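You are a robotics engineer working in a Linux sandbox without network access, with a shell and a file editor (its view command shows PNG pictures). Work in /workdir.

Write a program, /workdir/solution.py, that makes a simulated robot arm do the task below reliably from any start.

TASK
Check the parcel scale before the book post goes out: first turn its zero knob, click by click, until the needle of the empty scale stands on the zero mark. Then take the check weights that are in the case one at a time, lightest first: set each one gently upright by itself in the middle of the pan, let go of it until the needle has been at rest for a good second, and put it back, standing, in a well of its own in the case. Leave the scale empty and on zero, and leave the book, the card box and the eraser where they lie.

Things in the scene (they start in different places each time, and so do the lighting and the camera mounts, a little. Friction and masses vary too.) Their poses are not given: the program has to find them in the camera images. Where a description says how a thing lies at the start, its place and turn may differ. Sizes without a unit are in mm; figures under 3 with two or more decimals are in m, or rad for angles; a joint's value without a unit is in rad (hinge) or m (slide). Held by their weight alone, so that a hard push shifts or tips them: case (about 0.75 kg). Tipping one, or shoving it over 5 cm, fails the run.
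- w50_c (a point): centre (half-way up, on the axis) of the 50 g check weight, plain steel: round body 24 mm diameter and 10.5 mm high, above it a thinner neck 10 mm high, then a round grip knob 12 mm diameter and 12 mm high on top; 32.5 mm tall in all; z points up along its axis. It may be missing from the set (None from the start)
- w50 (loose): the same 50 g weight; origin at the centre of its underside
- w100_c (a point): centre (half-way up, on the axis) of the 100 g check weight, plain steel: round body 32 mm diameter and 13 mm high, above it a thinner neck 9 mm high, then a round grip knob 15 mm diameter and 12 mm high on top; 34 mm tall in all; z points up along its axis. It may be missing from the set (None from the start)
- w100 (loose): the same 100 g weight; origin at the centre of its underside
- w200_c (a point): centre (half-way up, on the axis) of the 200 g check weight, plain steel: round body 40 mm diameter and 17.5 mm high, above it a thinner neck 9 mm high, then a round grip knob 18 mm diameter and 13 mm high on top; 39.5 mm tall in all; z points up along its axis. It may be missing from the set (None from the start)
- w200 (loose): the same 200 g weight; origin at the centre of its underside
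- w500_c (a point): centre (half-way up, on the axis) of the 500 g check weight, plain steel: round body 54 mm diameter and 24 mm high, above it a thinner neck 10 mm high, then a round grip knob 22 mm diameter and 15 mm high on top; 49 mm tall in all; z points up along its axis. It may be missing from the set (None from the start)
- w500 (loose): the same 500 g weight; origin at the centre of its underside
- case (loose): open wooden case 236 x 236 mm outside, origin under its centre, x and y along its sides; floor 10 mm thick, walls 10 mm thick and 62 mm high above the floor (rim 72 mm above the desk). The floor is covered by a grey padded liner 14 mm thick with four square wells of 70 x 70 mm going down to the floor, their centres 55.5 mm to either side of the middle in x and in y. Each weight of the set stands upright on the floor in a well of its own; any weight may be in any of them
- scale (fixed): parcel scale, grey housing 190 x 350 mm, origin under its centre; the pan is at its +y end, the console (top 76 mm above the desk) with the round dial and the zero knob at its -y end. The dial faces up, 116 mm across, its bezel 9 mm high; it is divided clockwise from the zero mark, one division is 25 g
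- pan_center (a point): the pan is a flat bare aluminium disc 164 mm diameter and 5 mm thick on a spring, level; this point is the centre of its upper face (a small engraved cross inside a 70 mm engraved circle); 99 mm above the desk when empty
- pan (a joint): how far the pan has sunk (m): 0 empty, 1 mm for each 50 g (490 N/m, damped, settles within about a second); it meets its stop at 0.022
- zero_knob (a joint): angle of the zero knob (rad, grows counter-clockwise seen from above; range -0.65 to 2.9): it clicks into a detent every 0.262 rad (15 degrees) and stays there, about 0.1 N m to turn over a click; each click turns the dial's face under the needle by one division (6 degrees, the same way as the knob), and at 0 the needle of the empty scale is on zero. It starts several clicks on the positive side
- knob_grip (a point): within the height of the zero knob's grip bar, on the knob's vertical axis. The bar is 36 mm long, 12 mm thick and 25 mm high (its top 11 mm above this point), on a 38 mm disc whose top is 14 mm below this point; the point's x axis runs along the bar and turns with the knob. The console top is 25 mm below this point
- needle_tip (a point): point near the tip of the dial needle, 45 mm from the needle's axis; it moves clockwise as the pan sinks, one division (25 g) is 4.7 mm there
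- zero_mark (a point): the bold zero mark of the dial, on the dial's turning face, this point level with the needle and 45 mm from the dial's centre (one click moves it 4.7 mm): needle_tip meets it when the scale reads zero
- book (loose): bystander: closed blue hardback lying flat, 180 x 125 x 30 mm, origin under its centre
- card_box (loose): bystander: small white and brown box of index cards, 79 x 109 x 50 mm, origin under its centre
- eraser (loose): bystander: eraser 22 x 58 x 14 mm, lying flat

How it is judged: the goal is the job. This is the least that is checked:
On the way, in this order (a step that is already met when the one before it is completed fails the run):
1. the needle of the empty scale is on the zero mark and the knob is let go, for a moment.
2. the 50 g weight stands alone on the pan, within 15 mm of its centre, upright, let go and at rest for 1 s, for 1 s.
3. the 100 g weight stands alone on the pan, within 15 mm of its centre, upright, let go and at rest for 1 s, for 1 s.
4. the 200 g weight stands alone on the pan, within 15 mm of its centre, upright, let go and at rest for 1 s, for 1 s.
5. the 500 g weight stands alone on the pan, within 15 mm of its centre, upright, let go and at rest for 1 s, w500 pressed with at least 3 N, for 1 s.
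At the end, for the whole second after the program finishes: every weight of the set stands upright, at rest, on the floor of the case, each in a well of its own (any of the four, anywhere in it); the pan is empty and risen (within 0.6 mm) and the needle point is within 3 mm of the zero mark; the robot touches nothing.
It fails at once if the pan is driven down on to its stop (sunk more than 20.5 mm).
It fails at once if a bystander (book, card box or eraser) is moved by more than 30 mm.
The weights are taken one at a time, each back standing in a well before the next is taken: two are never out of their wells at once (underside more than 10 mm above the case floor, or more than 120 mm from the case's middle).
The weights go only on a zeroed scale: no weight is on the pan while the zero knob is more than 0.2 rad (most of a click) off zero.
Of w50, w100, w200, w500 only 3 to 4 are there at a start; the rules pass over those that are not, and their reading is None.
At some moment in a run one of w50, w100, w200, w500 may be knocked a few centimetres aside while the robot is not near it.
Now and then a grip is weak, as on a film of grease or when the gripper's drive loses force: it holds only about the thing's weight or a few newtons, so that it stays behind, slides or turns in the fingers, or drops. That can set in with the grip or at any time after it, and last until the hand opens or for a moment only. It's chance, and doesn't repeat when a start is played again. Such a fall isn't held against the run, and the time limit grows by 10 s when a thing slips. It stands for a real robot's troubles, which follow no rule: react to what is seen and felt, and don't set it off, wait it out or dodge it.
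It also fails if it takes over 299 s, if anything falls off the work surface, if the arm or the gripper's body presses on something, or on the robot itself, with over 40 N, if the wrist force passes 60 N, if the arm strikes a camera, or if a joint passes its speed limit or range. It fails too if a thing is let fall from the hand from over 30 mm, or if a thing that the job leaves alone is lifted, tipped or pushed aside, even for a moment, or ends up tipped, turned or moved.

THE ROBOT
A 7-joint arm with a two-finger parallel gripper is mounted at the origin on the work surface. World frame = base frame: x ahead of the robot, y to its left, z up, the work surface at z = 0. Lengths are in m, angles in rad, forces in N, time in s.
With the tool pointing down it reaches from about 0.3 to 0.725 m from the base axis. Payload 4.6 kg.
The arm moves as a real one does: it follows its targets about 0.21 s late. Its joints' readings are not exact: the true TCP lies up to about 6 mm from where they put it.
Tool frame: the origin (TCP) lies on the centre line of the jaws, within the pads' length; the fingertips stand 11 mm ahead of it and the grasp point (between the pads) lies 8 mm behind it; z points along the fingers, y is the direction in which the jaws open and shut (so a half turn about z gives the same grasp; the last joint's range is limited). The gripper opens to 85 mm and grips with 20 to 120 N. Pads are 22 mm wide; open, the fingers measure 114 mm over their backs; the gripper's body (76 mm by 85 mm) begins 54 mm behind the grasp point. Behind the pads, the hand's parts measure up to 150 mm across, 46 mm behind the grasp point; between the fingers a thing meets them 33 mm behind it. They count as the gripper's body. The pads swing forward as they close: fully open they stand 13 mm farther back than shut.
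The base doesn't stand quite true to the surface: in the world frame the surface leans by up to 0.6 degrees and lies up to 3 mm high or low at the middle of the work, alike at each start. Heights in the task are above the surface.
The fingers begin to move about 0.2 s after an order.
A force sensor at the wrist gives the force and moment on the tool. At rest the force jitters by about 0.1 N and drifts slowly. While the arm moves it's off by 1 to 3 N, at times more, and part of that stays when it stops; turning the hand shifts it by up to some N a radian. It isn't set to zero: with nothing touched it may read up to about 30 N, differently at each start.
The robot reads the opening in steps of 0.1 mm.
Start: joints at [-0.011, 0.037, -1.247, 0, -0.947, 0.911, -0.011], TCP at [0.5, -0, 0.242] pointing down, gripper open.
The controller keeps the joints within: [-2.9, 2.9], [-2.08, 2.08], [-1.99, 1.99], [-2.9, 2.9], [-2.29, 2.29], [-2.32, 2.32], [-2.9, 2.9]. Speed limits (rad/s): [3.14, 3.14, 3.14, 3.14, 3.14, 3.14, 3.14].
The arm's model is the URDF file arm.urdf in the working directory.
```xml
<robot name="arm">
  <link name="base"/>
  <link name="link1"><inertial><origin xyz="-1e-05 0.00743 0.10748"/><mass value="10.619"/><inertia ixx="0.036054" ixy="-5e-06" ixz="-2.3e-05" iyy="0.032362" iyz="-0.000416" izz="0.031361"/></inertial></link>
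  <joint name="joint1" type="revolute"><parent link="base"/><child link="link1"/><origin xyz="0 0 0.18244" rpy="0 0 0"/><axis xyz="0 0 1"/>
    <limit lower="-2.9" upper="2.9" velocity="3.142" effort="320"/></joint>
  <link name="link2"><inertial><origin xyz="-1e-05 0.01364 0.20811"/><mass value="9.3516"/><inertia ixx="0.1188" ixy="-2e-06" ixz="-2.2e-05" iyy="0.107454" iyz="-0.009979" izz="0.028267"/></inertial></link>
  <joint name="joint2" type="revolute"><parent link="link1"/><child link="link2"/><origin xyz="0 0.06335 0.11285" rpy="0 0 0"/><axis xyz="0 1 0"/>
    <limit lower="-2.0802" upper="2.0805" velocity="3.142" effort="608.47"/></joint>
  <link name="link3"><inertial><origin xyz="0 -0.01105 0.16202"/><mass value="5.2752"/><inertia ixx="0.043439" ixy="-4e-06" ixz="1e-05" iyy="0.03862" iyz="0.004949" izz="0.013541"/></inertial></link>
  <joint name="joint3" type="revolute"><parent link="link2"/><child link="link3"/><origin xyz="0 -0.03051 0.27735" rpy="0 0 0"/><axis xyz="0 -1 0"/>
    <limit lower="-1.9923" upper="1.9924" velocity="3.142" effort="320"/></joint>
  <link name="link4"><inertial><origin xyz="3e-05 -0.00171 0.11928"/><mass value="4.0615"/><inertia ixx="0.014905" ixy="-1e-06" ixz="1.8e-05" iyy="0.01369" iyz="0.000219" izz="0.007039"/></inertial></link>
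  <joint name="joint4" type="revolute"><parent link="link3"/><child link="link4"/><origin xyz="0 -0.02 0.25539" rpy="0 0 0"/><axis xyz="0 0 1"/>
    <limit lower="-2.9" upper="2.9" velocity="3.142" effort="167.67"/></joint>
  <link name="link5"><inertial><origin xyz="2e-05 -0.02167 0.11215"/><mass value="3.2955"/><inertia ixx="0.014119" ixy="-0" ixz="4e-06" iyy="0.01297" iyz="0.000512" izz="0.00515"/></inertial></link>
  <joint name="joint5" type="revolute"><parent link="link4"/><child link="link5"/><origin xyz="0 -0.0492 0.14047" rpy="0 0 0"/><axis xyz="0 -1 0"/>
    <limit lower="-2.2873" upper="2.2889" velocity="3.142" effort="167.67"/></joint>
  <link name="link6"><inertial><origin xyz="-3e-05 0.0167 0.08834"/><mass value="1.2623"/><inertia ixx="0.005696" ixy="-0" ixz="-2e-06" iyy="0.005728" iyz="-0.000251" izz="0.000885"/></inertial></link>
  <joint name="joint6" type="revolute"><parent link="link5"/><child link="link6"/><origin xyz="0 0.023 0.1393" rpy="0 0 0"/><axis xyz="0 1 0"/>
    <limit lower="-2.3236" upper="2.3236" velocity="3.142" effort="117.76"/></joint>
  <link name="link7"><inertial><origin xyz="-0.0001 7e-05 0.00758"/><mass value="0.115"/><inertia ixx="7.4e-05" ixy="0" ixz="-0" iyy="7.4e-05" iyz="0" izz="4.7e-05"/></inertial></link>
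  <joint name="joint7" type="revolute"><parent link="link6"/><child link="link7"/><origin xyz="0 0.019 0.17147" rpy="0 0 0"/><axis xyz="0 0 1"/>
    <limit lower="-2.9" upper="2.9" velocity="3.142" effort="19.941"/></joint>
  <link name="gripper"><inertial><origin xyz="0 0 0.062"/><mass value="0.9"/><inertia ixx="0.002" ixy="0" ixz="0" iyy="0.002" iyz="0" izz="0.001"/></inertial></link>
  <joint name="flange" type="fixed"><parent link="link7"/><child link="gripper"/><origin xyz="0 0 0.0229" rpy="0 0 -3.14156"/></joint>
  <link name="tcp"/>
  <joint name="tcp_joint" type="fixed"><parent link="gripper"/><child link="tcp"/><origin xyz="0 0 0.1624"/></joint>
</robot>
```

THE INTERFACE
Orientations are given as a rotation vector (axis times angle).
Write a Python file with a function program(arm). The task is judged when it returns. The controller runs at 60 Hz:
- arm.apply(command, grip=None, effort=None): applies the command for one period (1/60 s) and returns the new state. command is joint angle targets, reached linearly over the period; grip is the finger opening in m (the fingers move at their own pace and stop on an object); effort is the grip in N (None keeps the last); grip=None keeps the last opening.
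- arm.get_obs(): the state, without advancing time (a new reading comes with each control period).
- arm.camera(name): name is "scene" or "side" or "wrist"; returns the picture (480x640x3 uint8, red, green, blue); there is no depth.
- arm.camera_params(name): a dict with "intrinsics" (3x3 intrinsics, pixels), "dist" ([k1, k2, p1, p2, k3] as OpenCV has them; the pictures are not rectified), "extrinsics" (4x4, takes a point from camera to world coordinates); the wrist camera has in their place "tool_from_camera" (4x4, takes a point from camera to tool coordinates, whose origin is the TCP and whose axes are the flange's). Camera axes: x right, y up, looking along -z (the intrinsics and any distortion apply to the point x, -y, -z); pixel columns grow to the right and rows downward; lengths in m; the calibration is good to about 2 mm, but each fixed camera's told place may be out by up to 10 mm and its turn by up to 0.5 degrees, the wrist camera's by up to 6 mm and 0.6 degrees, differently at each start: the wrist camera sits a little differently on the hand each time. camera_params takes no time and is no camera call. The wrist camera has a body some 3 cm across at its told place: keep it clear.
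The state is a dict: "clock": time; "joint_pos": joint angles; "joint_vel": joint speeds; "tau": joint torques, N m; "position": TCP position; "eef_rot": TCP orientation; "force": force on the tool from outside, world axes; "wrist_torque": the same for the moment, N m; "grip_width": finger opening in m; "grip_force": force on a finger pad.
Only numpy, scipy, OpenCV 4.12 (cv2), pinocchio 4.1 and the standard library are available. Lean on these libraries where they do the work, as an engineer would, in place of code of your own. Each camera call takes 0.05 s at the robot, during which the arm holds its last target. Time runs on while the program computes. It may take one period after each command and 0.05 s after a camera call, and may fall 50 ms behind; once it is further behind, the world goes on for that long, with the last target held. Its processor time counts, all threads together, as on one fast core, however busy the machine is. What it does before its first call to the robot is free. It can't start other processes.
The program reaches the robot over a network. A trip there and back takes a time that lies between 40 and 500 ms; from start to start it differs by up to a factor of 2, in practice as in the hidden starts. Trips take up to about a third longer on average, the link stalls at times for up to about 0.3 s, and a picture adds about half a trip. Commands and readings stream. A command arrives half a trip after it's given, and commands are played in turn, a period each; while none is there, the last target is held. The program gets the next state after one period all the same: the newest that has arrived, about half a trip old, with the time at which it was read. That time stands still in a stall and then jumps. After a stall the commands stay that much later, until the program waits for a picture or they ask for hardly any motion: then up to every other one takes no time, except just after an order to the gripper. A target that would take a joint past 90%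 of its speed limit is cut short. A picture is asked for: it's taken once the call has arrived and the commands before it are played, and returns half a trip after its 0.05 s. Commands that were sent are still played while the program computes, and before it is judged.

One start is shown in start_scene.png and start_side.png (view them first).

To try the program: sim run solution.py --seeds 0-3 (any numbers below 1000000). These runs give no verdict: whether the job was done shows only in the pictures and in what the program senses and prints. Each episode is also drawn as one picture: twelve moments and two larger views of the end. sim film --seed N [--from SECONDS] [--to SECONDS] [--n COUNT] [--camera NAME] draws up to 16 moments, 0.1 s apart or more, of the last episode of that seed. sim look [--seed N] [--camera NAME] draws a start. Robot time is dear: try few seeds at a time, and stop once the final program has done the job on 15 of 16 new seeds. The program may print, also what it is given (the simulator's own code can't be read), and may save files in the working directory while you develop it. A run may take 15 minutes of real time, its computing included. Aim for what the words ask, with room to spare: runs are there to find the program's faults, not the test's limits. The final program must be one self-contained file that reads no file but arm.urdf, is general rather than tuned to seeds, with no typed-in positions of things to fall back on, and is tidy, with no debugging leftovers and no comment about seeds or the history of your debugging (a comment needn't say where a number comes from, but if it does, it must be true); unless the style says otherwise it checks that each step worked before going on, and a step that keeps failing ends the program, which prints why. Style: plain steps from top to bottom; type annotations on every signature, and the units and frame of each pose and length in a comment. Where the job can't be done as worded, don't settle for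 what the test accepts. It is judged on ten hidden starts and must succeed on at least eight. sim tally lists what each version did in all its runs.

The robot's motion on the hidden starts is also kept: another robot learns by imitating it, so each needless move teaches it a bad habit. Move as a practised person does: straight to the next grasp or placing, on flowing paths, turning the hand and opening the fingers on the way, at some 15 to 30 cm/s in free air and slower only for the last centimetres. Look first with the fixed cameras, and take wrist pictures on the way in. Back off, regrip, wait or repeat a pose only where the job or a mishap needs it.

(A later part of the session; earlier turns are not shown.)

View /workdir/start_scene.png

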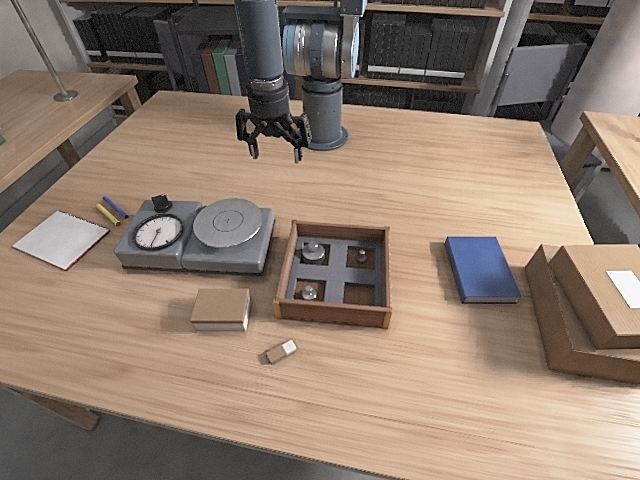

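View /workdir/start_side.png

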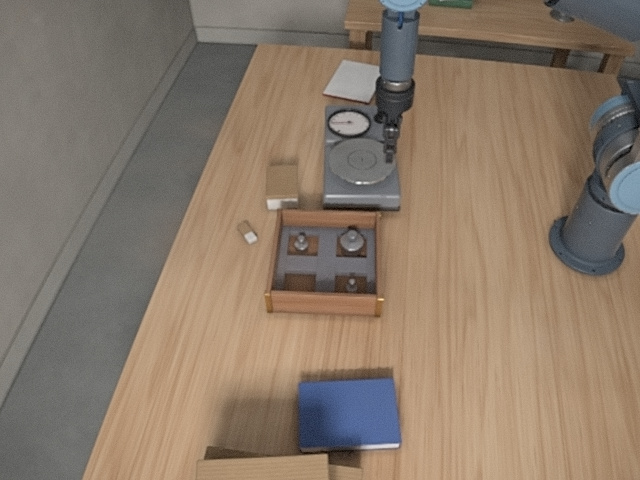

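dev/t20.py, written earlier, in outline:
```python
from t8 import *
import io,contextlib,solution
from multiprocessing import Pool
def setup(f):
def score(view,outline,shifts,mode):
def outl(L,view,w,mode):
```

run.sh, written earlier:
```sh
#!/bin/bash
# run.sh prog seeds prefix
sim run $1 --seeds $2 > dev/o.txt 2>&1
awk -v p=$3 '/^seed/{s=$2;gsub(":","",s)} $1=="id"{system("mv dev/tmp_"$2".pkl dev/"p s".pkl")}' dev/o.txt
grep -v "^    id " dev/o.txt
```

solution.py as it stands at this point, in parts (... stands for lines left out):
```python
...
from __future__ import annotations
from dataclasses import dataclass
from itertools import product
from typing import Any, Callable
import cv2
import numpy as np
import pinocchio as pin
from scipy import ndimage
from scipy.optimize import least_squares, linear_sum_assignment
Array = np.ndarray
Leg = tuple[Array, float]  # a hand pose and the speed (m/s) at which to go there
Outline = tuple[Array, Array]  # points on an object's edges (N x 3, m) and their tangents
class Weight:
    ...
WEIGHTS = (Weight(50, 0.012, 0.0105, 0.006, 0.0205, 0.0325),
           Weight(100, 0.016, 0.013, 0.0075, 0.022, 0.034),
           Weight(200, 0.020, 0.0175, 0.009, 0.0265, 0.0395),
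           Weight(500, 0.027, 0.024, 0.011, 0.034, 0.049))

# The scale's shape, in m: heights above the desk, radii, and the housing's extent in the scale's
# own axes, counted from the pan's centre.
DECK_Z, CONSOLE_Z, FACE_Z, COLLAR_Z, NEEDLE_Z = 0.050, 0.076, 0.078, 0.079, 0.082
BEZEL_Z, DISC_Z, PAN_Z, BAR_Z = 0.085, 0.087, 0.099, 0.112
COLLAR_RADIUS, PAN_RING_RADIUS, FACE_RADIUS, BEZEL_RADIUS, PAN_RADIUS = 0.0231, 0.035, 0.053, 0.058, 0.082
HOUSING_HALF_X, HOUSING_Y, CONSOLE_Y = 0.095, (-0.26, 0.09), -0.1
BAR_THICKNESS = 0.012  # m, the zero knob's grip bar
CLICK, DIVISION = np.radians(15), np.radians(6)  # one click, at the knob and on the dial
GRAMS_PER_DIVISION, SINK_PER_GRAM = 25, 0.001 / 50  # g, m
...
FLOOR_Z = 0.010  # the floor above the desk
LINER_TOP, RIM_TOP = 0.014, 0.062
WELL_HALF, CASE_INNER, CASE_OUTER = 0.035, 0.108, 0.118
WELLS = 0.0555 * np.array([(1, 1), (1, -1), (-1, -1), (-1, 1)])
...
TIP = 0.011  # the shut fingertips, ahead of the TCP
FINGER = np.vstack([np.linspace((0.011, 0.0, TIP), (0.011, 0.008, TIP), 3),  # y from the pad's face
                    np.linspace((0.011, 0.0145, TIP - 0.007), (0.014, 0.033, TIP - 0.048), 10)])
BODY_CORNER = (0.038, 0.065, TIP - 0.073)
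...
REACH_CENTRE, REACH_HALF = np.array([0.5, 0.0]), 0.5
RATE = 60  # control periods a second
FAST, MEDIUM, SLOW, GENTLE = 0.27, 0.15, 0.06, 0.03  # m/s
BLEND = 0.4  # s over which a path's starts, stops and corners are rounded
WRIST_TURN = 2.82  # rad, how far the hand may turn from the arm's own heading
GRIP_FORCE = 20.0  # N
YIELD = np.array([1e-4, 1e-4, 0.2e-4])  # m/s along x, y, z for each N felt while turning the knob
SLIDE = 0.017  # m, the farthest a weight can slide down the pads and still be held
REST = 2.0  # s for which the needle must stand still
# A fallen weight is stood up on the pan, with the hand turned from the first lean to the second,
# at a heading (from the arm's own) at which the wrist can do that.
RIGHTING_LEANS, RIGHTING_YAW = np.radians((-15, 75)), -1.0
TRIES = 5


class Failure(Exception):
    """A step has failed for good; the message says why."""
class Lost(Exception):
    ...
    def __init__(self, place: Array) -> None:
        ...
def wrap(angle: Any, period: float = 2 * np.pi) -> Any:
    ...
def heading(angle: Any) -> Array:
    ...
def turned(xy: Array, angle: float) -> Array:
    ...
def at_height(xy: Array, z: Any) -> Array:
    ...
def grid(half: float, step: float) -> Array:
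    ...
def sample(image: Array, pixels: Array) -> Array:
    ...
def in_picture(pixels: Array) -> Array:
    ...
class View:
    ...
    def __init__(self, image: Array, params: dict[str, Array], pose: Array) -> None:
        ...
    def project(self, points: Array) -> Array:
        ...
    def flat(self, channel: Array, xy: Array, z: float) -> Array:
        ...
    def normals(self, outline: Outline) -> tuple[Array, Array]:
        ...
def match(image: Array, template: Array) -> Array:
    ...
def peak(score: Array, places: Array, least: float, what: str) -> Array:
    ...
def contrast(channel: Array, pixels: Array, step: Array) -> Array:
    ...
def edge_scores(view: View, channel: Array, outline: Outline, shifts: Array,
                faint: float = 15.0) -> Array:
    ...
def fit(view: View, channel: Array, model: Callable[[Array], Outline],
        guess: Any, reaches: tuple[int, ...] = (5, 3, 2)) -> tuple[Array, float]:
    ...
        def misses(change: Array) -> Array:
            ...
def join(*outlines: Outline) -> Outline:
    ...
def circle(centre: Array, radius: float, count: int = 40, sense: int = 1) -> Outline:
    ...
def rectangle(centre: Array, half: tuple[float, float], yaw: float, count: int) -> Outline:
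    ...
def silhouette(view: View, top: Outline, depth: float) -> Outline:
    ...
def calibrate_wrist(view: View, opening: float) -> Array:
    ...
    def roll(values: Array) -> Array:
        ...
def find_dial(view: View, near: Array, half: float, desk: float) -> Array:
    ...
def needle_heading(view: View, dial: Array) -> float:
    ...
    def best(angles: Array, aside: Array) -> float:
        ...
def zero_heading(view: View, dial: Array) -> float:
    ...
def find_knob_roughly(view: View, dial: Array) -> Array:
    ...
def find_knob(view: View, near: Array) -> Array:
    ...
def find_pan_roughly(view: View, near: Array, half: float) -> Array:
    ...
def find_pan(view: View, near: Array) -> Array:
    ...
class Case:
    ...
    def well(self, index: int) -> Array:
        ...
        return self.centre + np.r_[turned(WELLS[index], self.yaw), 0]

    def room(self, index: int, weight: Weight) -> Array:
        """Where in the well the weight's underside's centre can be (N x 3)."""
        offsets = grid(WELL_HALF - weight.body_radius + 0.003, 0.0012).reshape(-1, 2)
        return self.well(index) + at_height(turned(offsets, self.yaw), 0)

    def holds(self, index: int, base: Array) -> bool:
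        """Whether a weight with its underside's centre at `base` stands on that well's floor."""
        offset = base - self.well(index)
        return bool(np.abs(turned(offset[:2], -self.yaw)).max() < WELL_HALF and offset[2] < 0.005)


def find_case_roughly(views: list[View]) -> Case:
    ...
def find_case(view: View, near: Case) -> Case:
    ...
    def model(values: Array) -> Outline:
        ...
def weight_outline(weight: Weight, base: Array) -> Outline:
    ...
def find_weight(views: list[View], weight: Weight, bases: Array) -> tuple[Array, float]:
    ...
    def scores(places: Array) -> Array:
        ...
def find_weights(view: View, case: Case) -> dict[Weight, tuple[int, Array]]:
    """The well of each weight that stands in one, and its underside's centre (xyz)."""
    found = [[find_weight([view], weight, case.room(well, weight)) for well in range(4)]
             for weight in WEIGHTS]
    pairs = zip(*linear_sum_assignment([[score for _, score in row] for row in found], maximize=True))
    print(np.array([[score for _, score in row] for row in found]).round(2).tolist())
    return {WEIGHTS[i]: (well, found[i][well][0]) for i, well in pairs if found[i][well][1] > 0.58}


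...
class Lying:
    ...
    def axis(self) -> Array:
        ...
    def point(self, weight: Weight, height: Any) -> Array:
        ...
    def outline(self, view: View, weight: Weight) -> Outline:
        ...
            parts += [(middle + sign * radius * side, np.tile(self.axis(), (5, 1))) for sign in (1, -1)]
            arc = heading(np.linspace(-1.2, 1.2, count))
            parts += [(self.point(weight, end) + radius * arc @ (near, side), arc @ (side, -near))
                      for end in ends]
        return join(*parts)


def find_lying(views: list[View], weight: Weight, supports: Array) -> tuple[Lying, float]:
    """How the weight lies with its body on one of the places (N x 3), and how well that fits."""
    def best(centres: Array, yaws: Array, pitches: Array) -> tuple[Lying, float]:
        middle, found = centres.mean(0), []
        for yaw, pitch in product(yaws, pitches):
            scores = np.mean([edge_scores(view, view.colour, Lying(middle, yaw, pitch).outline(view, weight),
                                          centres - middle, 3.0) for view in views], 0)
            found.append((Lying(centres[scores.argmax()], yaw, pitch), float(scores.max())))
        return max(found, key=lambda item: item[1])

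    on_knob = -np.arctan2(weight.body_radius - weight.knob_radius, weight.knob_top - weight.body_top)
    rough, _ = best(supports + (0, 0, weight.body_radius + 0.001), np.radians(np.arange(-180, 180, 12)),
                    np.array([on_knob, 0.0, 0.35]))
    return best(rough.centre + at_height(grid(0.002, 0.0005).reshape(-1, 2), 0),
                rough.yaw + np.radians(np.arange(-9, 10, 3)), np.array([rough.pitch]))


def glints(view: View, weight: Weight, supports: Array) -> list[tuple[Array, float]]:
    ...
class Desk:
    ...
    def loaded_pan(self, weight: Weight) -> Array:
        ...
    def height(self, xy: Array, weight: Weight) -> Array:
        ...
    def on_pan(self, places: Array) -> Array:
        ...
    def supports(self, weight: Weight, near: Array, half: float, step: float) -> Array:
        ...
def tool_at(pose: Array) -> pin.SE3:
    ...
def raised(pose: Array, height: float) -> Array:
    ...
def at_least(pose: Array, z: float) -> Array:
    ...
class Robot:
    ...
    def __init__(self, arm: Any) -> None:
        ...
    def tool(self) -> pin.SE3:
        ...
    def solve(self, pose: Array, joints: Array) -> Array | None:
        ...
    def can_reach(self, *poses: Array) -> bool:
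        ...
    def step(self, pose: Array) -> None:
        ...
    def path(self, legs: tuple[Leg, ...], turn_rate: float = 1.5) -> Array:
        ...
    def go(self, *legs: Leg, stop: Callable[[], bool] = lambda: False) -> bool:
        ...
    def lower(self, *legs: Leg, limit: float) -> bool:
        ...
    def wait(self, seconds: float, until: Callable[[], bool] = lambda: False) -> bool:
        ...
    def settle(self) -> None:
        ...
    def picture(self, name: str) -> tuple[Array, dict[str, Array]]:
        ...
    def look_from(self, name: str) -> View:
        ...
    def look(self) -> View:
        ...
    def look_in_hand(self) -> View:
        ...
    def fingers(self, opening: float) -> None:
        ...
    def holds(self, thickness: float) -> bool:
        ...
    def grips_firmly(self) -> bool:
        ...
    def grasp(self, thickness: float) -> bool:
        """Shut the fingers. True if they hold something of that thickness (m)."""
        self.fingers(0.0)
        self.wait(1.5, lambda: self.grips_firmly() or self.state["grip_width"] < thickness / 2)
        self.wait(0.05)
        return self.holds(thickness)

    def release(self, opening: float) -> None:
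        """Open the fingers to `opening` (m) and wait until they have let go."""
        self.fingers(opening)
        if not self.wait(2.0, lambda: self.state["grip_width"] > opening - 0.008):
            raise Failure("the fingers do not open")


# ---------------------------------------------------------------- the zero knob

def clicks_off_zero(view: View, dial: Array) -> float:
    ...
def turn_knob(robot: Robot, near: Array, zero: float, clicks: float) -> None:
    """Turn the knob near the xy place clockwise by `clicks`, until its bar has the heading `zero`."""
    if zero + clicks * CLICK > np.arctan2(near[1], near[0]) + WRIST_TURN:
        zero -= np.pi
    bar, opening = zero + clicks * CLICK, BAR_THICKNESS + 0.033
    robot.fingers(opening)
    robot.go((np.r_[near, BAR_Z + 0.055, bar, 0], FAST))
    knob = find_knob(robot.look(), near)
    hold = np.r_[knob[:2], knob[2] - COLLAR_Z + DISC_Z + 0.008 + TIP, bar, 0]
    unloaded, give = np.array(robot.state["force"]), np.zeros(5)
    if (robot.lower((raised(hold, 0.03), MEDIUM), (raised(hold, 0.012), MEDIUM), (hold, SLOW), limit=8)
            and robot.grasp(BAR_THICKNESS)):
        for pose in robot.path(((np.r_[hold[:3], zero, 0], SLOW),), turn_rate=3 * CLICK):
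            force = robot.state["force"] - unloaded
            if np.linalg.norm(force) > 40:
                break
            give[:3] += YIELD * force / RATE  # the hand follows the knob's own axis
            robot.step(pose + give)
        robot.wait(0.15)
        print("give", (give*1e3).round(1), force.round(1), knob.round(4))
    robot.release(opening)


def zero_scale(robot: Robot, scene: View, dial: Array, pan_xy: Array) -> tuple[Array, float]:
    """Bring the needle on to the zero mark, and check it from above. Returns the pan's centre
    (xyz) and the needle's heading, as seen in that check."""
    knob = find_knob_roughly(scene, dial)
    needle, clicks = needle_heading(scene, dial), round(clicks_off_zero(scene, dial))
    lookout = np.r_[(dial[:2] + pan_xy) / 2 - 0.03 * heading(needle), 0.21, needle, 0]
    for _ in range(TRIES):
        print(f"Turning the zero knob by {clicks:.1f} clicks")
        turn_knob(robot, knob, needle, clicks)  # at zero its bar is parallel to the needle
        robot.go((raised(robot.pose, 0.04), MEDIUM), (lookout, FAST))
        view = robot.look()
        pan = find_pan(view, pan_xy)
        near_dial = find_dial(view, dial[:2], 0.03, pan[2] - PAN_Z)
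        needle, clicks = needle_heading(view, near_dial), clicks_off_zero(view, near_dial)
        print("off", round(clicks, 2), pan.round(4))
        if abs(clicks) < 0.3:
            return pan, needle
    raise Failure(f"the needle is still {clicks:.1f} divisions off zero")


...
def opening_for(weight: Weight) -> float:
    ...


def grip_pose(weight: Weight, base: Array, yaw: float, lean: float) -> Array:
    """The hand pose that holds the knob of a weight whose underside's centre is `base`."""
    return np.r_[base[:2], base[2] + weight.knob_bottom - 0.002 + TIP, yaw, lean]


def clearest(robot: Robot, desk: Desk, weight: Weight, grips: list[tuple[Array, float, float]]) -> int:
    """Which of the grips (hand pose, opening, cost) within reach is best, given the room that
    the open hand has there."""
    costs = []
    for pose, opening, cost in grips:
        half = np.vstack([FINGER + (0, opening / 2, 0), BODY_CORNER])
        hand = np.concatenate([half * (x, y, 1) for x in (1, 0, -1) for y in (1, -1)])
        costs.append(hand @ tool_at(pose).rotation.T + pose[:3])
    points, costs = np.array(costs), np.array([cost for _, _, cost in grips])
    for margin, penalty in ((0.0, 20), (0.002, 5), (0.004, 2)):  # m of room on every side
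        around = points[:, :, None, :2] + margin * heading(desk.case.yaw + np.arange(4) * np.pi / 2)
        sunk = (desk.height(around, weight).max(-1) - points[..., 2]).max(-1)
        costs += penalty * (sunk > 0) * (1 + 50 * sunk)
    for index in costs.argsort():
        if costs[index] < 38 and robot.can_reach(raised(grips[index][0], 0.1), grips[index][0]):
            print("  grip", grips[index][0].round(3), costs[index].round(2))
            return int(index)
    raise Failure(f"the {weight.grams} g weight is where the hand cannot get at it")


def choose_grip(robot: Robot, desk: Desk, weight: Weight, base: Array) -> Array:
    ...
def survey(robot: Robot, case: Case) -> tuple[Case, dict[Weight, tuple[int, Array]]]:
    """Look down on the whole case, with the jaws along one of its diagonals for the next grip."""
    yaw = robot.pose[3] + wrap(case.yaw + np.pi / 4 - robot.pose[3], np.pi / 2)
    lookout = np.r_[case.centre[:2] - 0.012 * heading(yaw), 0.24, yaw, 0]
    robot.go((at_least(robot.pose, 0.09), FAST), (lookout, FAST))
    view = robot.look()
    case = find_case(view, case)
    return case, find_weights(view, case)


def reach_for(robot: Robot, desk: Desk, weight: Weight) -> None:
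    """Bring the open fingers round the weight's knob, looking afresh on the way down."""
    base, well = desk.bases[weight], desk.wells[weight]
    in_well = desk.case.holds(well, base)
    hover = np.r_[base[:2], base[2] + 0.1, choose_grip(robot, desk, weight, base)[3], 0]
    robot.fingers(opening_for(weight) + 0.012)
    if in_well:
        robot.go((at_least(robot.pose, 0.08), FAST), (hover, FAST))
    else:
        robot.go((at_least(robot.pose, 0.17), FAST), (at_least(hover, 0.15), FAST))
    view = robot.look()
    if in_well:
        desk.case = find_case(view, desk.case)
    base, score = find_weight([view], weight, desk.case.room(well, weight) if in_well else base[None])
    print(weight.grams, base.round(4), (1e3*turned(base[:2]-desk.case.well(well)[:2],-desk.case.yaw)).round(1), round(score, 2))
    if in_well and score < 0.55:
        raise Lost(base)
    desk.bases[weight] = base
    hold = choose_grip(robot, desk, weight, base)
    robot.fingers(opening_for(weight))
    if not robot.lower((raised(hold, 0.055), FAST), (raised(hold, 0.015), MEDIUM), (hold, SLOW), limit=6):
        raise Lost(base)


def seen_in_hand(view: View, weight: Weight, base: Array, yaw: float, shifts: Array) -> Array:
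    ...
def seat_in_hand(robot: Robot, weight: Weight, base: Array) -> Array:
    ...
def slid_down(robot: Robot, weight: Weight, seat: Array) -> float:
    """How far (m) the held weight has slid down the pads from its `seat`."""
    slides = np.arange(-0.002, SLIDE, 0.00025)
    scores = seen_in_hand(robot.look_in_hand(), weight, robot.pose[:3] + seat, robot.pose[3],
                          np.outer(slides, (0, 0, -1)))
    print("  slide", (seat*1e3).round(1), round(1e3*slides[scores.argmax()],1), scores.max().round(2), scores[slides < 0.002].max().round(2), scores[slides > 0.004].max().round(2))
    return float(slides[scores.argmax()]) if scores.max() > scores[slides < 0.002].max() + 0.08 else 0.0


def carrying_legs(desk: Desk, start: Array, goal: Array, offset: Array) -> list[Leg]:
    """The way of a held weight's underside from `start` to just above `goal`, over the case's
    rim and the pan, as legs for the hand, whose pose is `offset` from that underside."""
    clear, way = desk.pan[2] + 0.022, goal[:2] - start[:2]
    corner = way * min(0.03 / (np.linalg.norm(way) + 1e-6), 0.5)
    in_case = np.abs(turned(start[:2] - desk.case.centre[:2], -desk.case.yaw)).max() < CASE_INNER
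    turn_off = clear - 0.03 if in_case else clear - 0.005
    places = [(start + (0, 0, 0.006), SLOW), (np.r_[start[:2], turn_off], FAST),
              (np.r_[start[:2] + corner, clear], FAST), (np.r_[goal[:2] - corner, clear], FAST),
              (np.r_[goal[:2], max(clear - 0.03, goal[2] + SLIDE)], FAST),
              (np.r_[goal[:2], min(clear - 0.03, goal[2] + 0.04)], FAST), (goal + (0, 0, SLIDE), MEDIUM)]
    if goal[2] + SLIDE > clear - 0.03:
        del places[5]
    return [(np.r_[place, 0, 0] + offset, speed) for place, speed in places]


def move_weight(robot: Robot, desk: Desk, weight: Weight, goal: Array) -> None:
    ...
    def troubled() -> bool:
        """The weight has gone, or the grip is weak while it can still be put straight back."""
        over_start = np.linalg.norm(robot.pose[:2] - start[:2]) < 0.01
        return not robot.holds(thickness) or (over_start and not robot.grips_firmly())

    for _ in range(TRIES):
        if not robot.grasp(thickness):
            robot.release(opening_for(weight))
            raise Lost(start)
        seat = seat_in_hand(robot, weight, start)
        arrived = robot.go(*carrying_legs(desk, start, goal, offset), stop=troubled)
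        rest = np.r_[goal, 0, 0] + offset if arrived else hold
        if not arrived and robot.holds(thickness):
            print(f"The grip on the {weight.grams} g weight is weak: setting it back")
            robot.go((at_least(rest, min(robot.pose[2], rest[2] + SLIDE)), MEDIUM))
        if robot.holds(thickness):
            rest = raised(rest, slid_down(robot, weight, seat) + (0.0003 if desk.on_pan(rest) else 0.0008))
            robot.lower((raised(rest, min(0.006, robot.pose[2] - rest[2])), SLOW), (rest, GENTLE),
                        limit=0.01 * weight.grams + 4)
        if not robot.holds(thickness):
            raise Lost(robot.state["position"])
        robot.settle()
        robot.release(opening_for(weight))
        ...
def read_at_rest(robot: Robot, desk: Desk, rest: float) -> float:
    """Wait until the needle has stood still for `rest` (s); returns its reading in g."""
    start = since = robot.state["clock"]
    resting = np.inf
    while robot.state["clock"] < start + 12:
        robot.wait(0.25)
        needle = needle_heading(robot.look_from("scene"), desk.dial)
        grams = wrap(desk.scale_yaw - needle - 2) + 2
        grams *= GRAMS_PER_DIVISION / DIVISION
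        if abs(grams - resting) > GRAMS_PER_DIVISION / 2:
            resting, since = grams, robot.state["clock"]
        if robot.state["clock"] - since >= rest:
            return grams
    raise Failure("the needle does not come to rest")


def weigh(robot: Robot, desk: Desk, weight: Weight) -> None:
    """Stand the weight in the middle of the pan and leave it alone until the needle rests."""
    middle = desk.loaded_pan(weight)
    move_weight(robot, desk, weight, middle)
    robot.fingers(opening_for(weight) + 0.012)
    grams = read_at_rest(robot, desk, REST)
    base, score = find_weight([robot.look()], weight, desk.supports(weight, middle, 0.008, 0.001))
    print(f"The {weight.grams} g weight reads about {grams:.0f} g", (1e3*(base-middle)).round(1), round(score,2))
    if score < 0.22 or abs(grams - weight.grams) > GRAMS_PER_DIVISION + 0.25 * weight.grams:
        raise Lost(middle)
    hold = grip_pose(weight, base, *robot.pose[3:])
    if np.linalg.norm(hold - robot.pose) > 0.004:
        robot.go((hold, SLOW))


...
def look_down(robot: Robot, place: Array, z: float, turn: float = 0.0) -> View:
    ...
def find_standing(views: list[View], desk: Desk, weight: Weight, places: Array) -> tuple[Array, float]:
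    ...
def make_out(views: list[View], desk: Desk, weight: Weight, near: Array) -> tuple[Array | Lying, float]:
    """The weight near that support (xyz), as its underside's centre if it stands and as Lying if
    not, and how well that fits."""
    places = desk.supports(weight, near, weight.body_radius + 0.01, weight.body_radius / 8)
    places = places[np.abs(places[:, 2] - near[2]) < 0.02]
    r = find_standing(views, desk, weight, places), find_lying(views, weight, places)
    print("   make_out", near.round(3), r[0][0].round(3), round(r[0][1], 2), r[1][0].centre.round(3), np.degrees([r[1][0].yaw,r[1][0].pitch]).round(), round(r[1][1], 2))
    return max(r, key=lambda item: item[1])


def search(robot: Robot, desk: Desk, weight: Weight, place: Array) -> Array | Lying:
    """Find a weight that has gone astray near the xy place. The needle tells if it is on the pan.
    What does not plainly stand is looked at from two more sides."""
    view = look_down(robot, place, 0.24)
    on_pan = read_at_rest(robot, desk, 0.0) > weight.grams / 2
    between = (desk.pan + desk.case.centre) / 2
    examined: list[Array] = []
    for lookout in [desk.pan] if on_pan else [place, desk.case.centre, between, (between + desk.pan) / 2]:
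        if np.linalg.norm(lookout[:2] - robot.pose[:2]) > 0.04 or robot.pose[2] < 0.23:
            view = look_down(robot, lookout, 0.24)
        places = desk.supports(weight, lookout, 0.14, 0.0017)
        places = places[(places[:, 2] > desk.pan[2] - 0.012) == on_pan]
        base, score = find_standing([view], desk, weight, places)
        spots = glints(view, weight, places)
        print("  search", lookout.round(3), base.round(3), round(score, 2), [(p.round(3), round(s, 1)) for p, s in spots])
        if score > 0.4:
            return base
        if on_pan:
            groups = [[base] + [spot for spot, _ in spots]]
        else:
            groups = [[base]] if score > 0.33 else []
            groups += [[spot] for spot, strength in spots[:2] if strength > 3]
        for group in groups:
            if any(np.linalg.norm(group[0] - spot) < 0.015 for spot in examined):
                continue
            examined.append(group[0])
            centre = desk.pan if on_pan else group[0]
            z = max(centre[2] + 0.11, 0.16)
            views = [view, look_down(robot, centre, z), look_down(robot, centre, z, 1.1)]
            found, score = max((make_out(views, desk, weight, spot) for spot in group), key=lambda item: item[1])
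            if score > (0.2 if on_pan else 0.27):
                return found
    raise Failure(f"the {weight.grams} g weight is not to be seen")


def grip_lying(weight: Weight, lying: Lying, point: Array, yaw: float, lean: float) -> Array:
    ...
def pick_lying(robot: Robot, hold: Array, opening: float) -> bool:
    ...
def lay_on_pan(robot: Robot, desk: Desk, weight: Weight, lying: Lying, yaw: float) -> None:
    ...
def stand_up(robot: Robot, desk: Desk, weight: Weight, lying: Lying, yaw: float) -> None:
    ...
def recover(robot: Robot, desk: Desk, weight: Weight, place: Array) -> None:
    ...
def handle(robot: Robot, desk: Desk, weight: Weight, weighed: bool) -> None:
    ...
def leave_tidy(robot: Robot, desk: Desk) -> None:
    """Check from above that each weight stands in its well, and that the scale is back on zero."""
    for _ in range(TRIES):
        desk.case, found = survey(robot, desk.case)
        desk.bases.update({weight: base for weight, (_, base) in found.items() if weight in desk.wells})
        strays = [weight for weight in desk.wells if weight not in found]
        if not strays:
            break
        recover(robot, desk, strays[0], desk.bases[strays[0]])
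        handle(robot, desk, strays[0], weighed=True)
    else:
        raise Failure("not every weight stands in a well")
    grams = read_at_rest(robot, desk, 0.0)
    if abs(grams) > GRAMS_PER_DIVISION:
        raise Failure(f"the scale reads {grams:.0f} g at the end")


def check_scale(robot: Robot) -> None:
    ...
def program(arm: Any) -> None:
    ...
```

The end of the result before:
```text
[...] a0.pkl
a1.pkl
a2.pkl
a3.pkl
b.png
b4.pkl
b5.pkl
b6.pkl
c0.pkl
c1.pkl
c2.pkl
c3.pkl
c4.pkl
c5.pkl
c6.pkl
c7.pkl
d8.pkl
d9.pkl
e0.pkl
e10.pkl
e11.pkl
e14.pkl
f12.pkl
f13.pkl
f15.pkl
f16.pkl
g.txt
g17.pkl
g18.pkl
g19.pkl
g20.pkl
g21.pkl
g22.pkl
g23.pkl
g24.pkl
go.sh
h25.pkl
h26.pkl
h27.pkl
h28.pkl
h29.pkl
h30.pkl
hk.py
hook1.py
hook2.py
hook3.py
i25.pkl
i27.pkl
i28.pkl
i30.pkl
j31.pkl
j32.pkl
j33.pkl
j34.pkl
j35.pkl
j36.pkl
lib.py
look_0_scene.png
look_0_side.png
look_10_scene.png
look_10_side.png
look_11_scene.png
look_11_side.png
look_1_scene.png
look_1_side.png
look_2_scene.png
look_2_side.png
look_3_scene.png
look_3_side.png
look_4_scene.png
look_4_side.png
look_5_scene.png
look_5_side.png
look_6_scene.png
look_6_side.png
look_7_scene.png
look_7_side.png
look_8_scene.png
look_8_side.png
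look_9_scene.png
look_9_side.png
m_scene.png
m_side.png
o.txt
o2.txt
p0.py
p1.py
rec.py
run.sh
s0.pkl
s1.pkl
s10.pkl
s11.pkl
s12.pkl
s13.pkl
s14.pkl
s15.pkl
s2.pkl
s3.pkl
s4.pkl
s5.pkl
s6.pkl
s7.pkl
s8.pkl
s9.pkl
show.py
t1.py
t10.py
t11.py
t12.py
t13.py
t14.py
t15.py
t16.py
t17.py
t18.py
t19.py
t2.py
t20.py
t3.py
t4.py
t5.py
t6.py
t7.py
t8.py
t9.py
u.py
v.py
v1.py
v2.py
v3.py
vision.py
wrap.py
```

```bash
cd /workdir && cat > dev/p2.py <<'EOF'
s=open('solution.py').read()
def rep(a,b):
    global s
    assert s.count(a)==1,(s.count(a),a)
    s=s.replace(a,b)
rep("DECK_Z, CONSOLE_Z, FACE_Z, COLLAR_Z, NEEDLE_Z = 0.050, 0.076, 0.078, 0.079, 0.082","DECK_Z, FACE_Z, COLLAR_Z, NEEDLE_Z = 0.050, 0.078, 0.079, 0.082")
rep("TRIES = 5\n","TRIES = 6\n")
rep("""    print(np.array([[score for _, score in row] for row in found]).round(2).tolist())
""","")
rep("found[i][well][1] > 0.58}","found[i][well][1] > IN_WELL}")
rep("REST = 2.0  # s for which the needle must stand still\n","REST = 2.0  # s for which the needle must stand still\nIN_WELL = 0.5  # the least score of find_weight that shows a weight standing in a well\n")
rep("if in_well and score < 0.55:","if in_well and score < IN_WELL:")
rep("""    rough, _ = best(supports + (0, 0, weight.body_radius + 0.001), np.radians(np.arange(-180, 180, 12)),
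                    np.array([on_knob, 0.0, 0.35]))
""","""    pitches = [on_knob, 0.0, 0.35] if propped else [on_knob, 0.0]
    rough, _ = best(supports + (0, 0, weight.body_radius + 0.001), np.radians(np.arange(-180, 180, 12)),
                    np.array(pitches))
""")
rep('''def find_lying(views: list[View], weight: Weight, supports: Array) -> tuple[Lying, float]:
    """How the weight lies with its body on one of the places (N x 3), and how well that fits."""''',
'''def find_lying(views: list[View], weight: Weight, supports: Array, propped: bool) -> tuple[Lying, float]:
    """How the weight lies with its body on one of the places (N x 3), and how well that fits.
    With `propped`, its knob may rest on something higher."""''')
rep('''        print("give", (give*1e3).round(1), force.round(1), knob.round(4))
''','')
rep('''        print("off", round(clicks, 2), pan.round(4))
''','')
rep('''    costs = []
    for pose, opening, cost in grips:
        half = np.vstack([FINGER + (0, opening / 2, 0), BODY_CORNER])
        hand = np.concatenate([half * (x, y, 1) for x in (1, 0, -1) for y in (1, -1)])
        costs.append(hand @ tool_at(pose).rotation.T + pose[:3])
    points, costs = np.array(costs), np.array([cost for _, _, cost in grips])
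''','''    points = np.array([hand_points(pose, opening) for pose, opening, _ in grips])
    costs = np.array([cost for _, _, cost in grips])
''')
rep('''def clearest(''','''def hand_points(pose: Array, opening: float) -> Array:
    """Points (N x 3) on the outside of the hand at that hand pose and opening (m)."""
    half = np.vstack([FINGER + (0, opening / 2, 0), BODY_CORNER])
    hand = np.concatenate([half * (x, y, 1) for x in (1, 0, -1) for y in (1, -1)])
    return hand @ tool_at(pose).rotation.T + pose[:3]


def clearest(''')
rep('''            print("  grip", grips[index][0].round(3), costs[index].round(2))
''','')
rep("case.centre[:2] - 0.012 * heading(yaw), 0.24, yaw, 0]","case.centre[:2] + 0.005 * heading(yaw), 0.275, yaw, 0]")
rep("""    robot.fingers(opening_for(weight) + 0.012)
    if in_well:""","""    robot.fingers(opening_for(weight))
    if in_well:""")
rep("""    print(weight.grams, base.round(4), (1e3*turned(base[:2]-desk.case.well(well)[:2],-desk.case.yaw)).round(1), round(score, 2))
""","""    print("DBG reach", weight.grams, round(score, 2))
""")
rep("""    robot.fingers(opening_for(weight))
    if not robot.lower((raised(hold, 0.055)""","""    if not robot.lower((raised(hold, 0.055)""")
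rep("""    print("  slide", (seat*1e3).round(1), round(1e3*slides[scores.argmax()],1), scores.max().round(2), scores[slides < 0.002].max().round(2), scores[slides > 0.004].max().round(2))
""","")
rep("""    places = [(start + (0, 0, 0.006), SLOW), (np.r_[start[:2], turn_off], FAST),
              (np.r_[start[:2] + corner, clear], FAST), (np.r_[goal[:2] - corner, clear], FAST),
              (np.r_[goal[:2], max(clear - 0.03, goal[2] + SLIDE)], FAST),
              (np.r_[goal[:2], min(clear - 0.03, goal[2] + 0.04)], FAST), (goal + (0, 0, SLIDE), MEDIUM)]
    if goal[2] + SLIDE > clear - 0.03:
        del places[5]
""","""    turn_in = max(clear - 0.03, goal[2] + SLIDE)
    places = [(start + (0, 0, 0.006), SLOW), (np.r_[start[:2], turn_off], FAST),
              (np.r_[start[:2] + corner, clear], FAST), (np.r_[goal[:2] - corner, clear], FAST),
              (np.r_[goal[:2], turn_in], FAST), (np.r_[goal[:2], min(turn_in, goal[2] + 0.04)], FAST),
              (goal + (0, 0, SLIDE), MEDIUM)]
""")
rep("""        robot.release(opening_for(weight))
        if arrived:""","""        robot.release(opening_for(weight), spare=0.012 if arrived and desk.on_pan(goal) else 0.0)
        if arrived:""")
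rep('''    def release(self, opening: float) -> None:
        """Open the fingers to `opening` (m) and wait until they have let go."""
        self.fingers(opening)
''','''    def release(self, opening: float, spare: float = 0.0) -> None:
        """Open the fingers to `opening` plus `spare` (m), and wait until they have let go."""
        self.fingers(opening + spare)
''')
rep("""    robot.fingers(opening_for(weight) + 0.012)
    grams = read""","""    grams = read""")
rep("""        grams = wrap(desk.scale_yaw - needle - 2) + 2
        grams *= GRAMS_PER_DIVISION / DIVISION
""","""        swing = (desk.scale_yaw - needle + 1) % (2 * np.pi) - 1  # rad clockwise from zero
        grams = swing / DIVISION * GRAMS_PER_DIVISION
""")
rep("""reads about {grams:.0f} g", (1e3*(base-middle)).round(1), round(score,2))""","""reads about {grams:.0f} g")
    print("DBG pan", (1e3*(base-middle)).round(1), round(score,2))""")
rep("""    r = find_standing(views, desk, weight, places), find_lying(views, weight, places)
    print("   make_out", near.round(3), r[0][0].round(3), round(r[0][1], 2), r[1][0].centre.round(3), np.degrees([r[1][0].yaw,r[1][0].pitch]).round(), round(r[1][1], 2))
    return max(r, key=lambda item: item[1])
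""","""    return max(find_standing(views, desk, weight, places),
               find_lying(views, weight, places, propped=bool(desk.case.contains(near))),
               key=lambda item: item[1])
""")
rep("""        print("  search", lookout.round(3), base.round(3), round(score, 2), [(p.round(3), round(s, 1)) for p, s in spots])
""","""        print("DBG search", lookout.round(3), base.round(3), round(score, 2), [(p.round(3), round(s, 1)) for p, s in spots])
""")
rep('''    def holds(self, index: int, base: Array) -> bool:''','''    def contains(self, place: Array) -> bool:
        """Whether the xy place lies within the case's walls."""
        return bool(np.abs(turned(place[:2] - self.centre[:2], -self.yaw)).max() < CASE_INNER)

    def holds(self, index: int, base: Array) -> bool:''')
rep("propped=bool(desk.case.contains(near))","propped=desk.case.contains(near)")
rep("""    in_case = np.abs(turned(start[:2] - desk.case.centre[:2], -desk.case.yaw)).max() < CASE_INNER
    turn_off = clear - 0.03 if in_case else clear - 0.005
""","""    turn_off = clear - 0.03 if desk.case.contains(start) else clear - 0.005
""")
open('solution.py','w').write(s)
EOF
python3 dev/p2.py; cat dev/show.py dev/u.py dev/wrap.py dev/run.sh; cat > dev/t21.py <<'EOF'
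from t20 import *
desk,L=setup('j31')
print(desk.wells,desk.bases)
for o,v in L: print(round(o['clock'],1),o['position'])
tile([v.rgb.astype('u1') for o,v in L][:9],3)
EOF
python3 dev/t21.py
```

View /workdir/dev/a.png

```text
import pickle,sys,cv2,numpy as np
def tile(W,n=3,out='dev/a.png'):
    W=list(W)
    while len(W)%n: W.append(W[0]*0)
    cv2.imwrite(out,np.vstack([np.hstack(W[i:i+n]) for i in range(0,len(W),n)])[...,::-1])
if __name__=='__main__':
    tile([pickle.load(open(f'dev/{f}.pkl','rb'))[k][0] for f in sys.argv[1].split(',') for k in sys.argv[2].split(',')])
import pickle,time,cv2,numpy as np
from scipy.spatial.transform import Rotation
from show import tile
np.set_printoptions(precision=2,suppress=True,linewidth=190)
def load(n):
    d=pickle.load(open(f'dev/{n}.pkl','rb'))
    if 'pics' in d: d['pics']=[(a,cv2.imdecode(b,1) if b.ndim<3 else b,c,e) for a,b,c,e in d['pics']]
    return d
def tcp(o):
    T=np.eye(4);T[:3,:3]=Rotation.from_rotvec(o['eef_rot']).as_matrix();T[:3,3]=o['position'];return T
def draw(v,L,sc=2,box=None,gam=0.7):
    im=cv2.resize(((v.rgb/255.)**gam*255).astype('u1'),None,fx=sc,fy=sc,interpolation=cv2.INTER_CUBIC)
    for P in L:
        for u in v.project(P): cv2.circle(im,tuple(int(z) for z in np.round((u+.5)*sc-.5)),1,(0,255,0),-1)
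    if box is not None:
        c=np.clip(v.project(L[0]).mean(0),0,(639,479));c=(c*sc).astype(int);h=int(box*sc); im=np.pad(im,((h,h),(h,h),(0,0)))[c[1]:c[1]+2*h,c[0]:c[0]+2*h]
    return im

import pickle as _pk, time as _tm, traceback as _tb
_program=program
class _Rec:
    def __init__(s,arm): s.a=arm; s.log=[]; s.pics=[]; s.g=None
    def apply(s,q,grip=None,effort=None):
        if grip is not None: s.g=grip
        if '_hook' in globals(): grip=_hook(s,grip)
        o=s.a.apply(q,grip,effort); s.log.append((np.array(q),s.g,o)); return o
    def get_obs(s): return s.a.get_obs()
    def camera_params(s,n): return s.a.camera_params(n)
    def camera(s,n):
        im=s.a.camera(n)
        if n=='wrist' or len(s.pics)<3: s.pics.append((n,im,s.a.camera_params(n),s.a.get_obs()))
        return im
def program(arm):
    r=_Rec(arm)
    try: _program(r)
    except Exception: print(_tb.format_exc())
    n=_tm.time_ns(); print('id',n); _pk.dump({'log':r.log,'pics':[(a,cv2.imencode('.png',b)[1],c,d) for a,b,c,d in r.pics]},open(f'dev/tmp_{n}.pkl','wb'))
#!/bin/bash
# run.sh prog seeds prefix
sim run $1 --seeds $2 > dev/o.txt 2>&1
awk -v p=$3 '/^seed/{s=$2;gsub(":","",s)} $1=="id"{system("mv dev/tmp_"$2".pkl dev/"p s".pkl")}' dev/o.txt
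grep -v "^    id " dev/o.txt
{Weight(grams=50, body_radius=0.012, body_top=0.0105, knob_radius=0.006, knob_bottom=0.0205, knob_top=0.0325): np.int64(2), Weight(grams=100, body_radius=0.016, body_top=0.013, knob_radius=0.0075, knob_bottom=0.022, knob_top=0.034): np.int64(1), Weight(grams=500, body_radius=0.027, body_top=0.024, knob_radius=0.011, knob_bottom=0.034, knob_top=0.049): np.int64(0)} {Weight(grams=50, body_radius=0.012, body_top=0.0105, knob_radius=0.006, knob_bottom=0.0205, knob_top=0.0325): array([0.43, 0.19, 0.01]), Weight(grams=100, body_radius=0.016, body_top=0.013, knob_radius=0.0075, knob_bottom=0.022, knob_top=0.034): array([0.53, 0.17, 0.01]), Weight(grams=500, body_radius=0.027, body_top=0.024, knob_radius=0.011, knob_bottom=0.034, knob_top=0.049): array([0.56, 0.28, 0.01])}
52.3 [0.56 0.18 0.24]
54.4 [0.51 0.13 0.16]
56.0 [0.51 0.15 0.16]
57.4 [0.55 0.14 0.16]
59.0 [0.55 0.13 0.16]
60.8 [0.48 0.22 0.24]
62.5 [0.53 0.05 0.24]
64.1 [ 0.56 -0.04  0.24]
```

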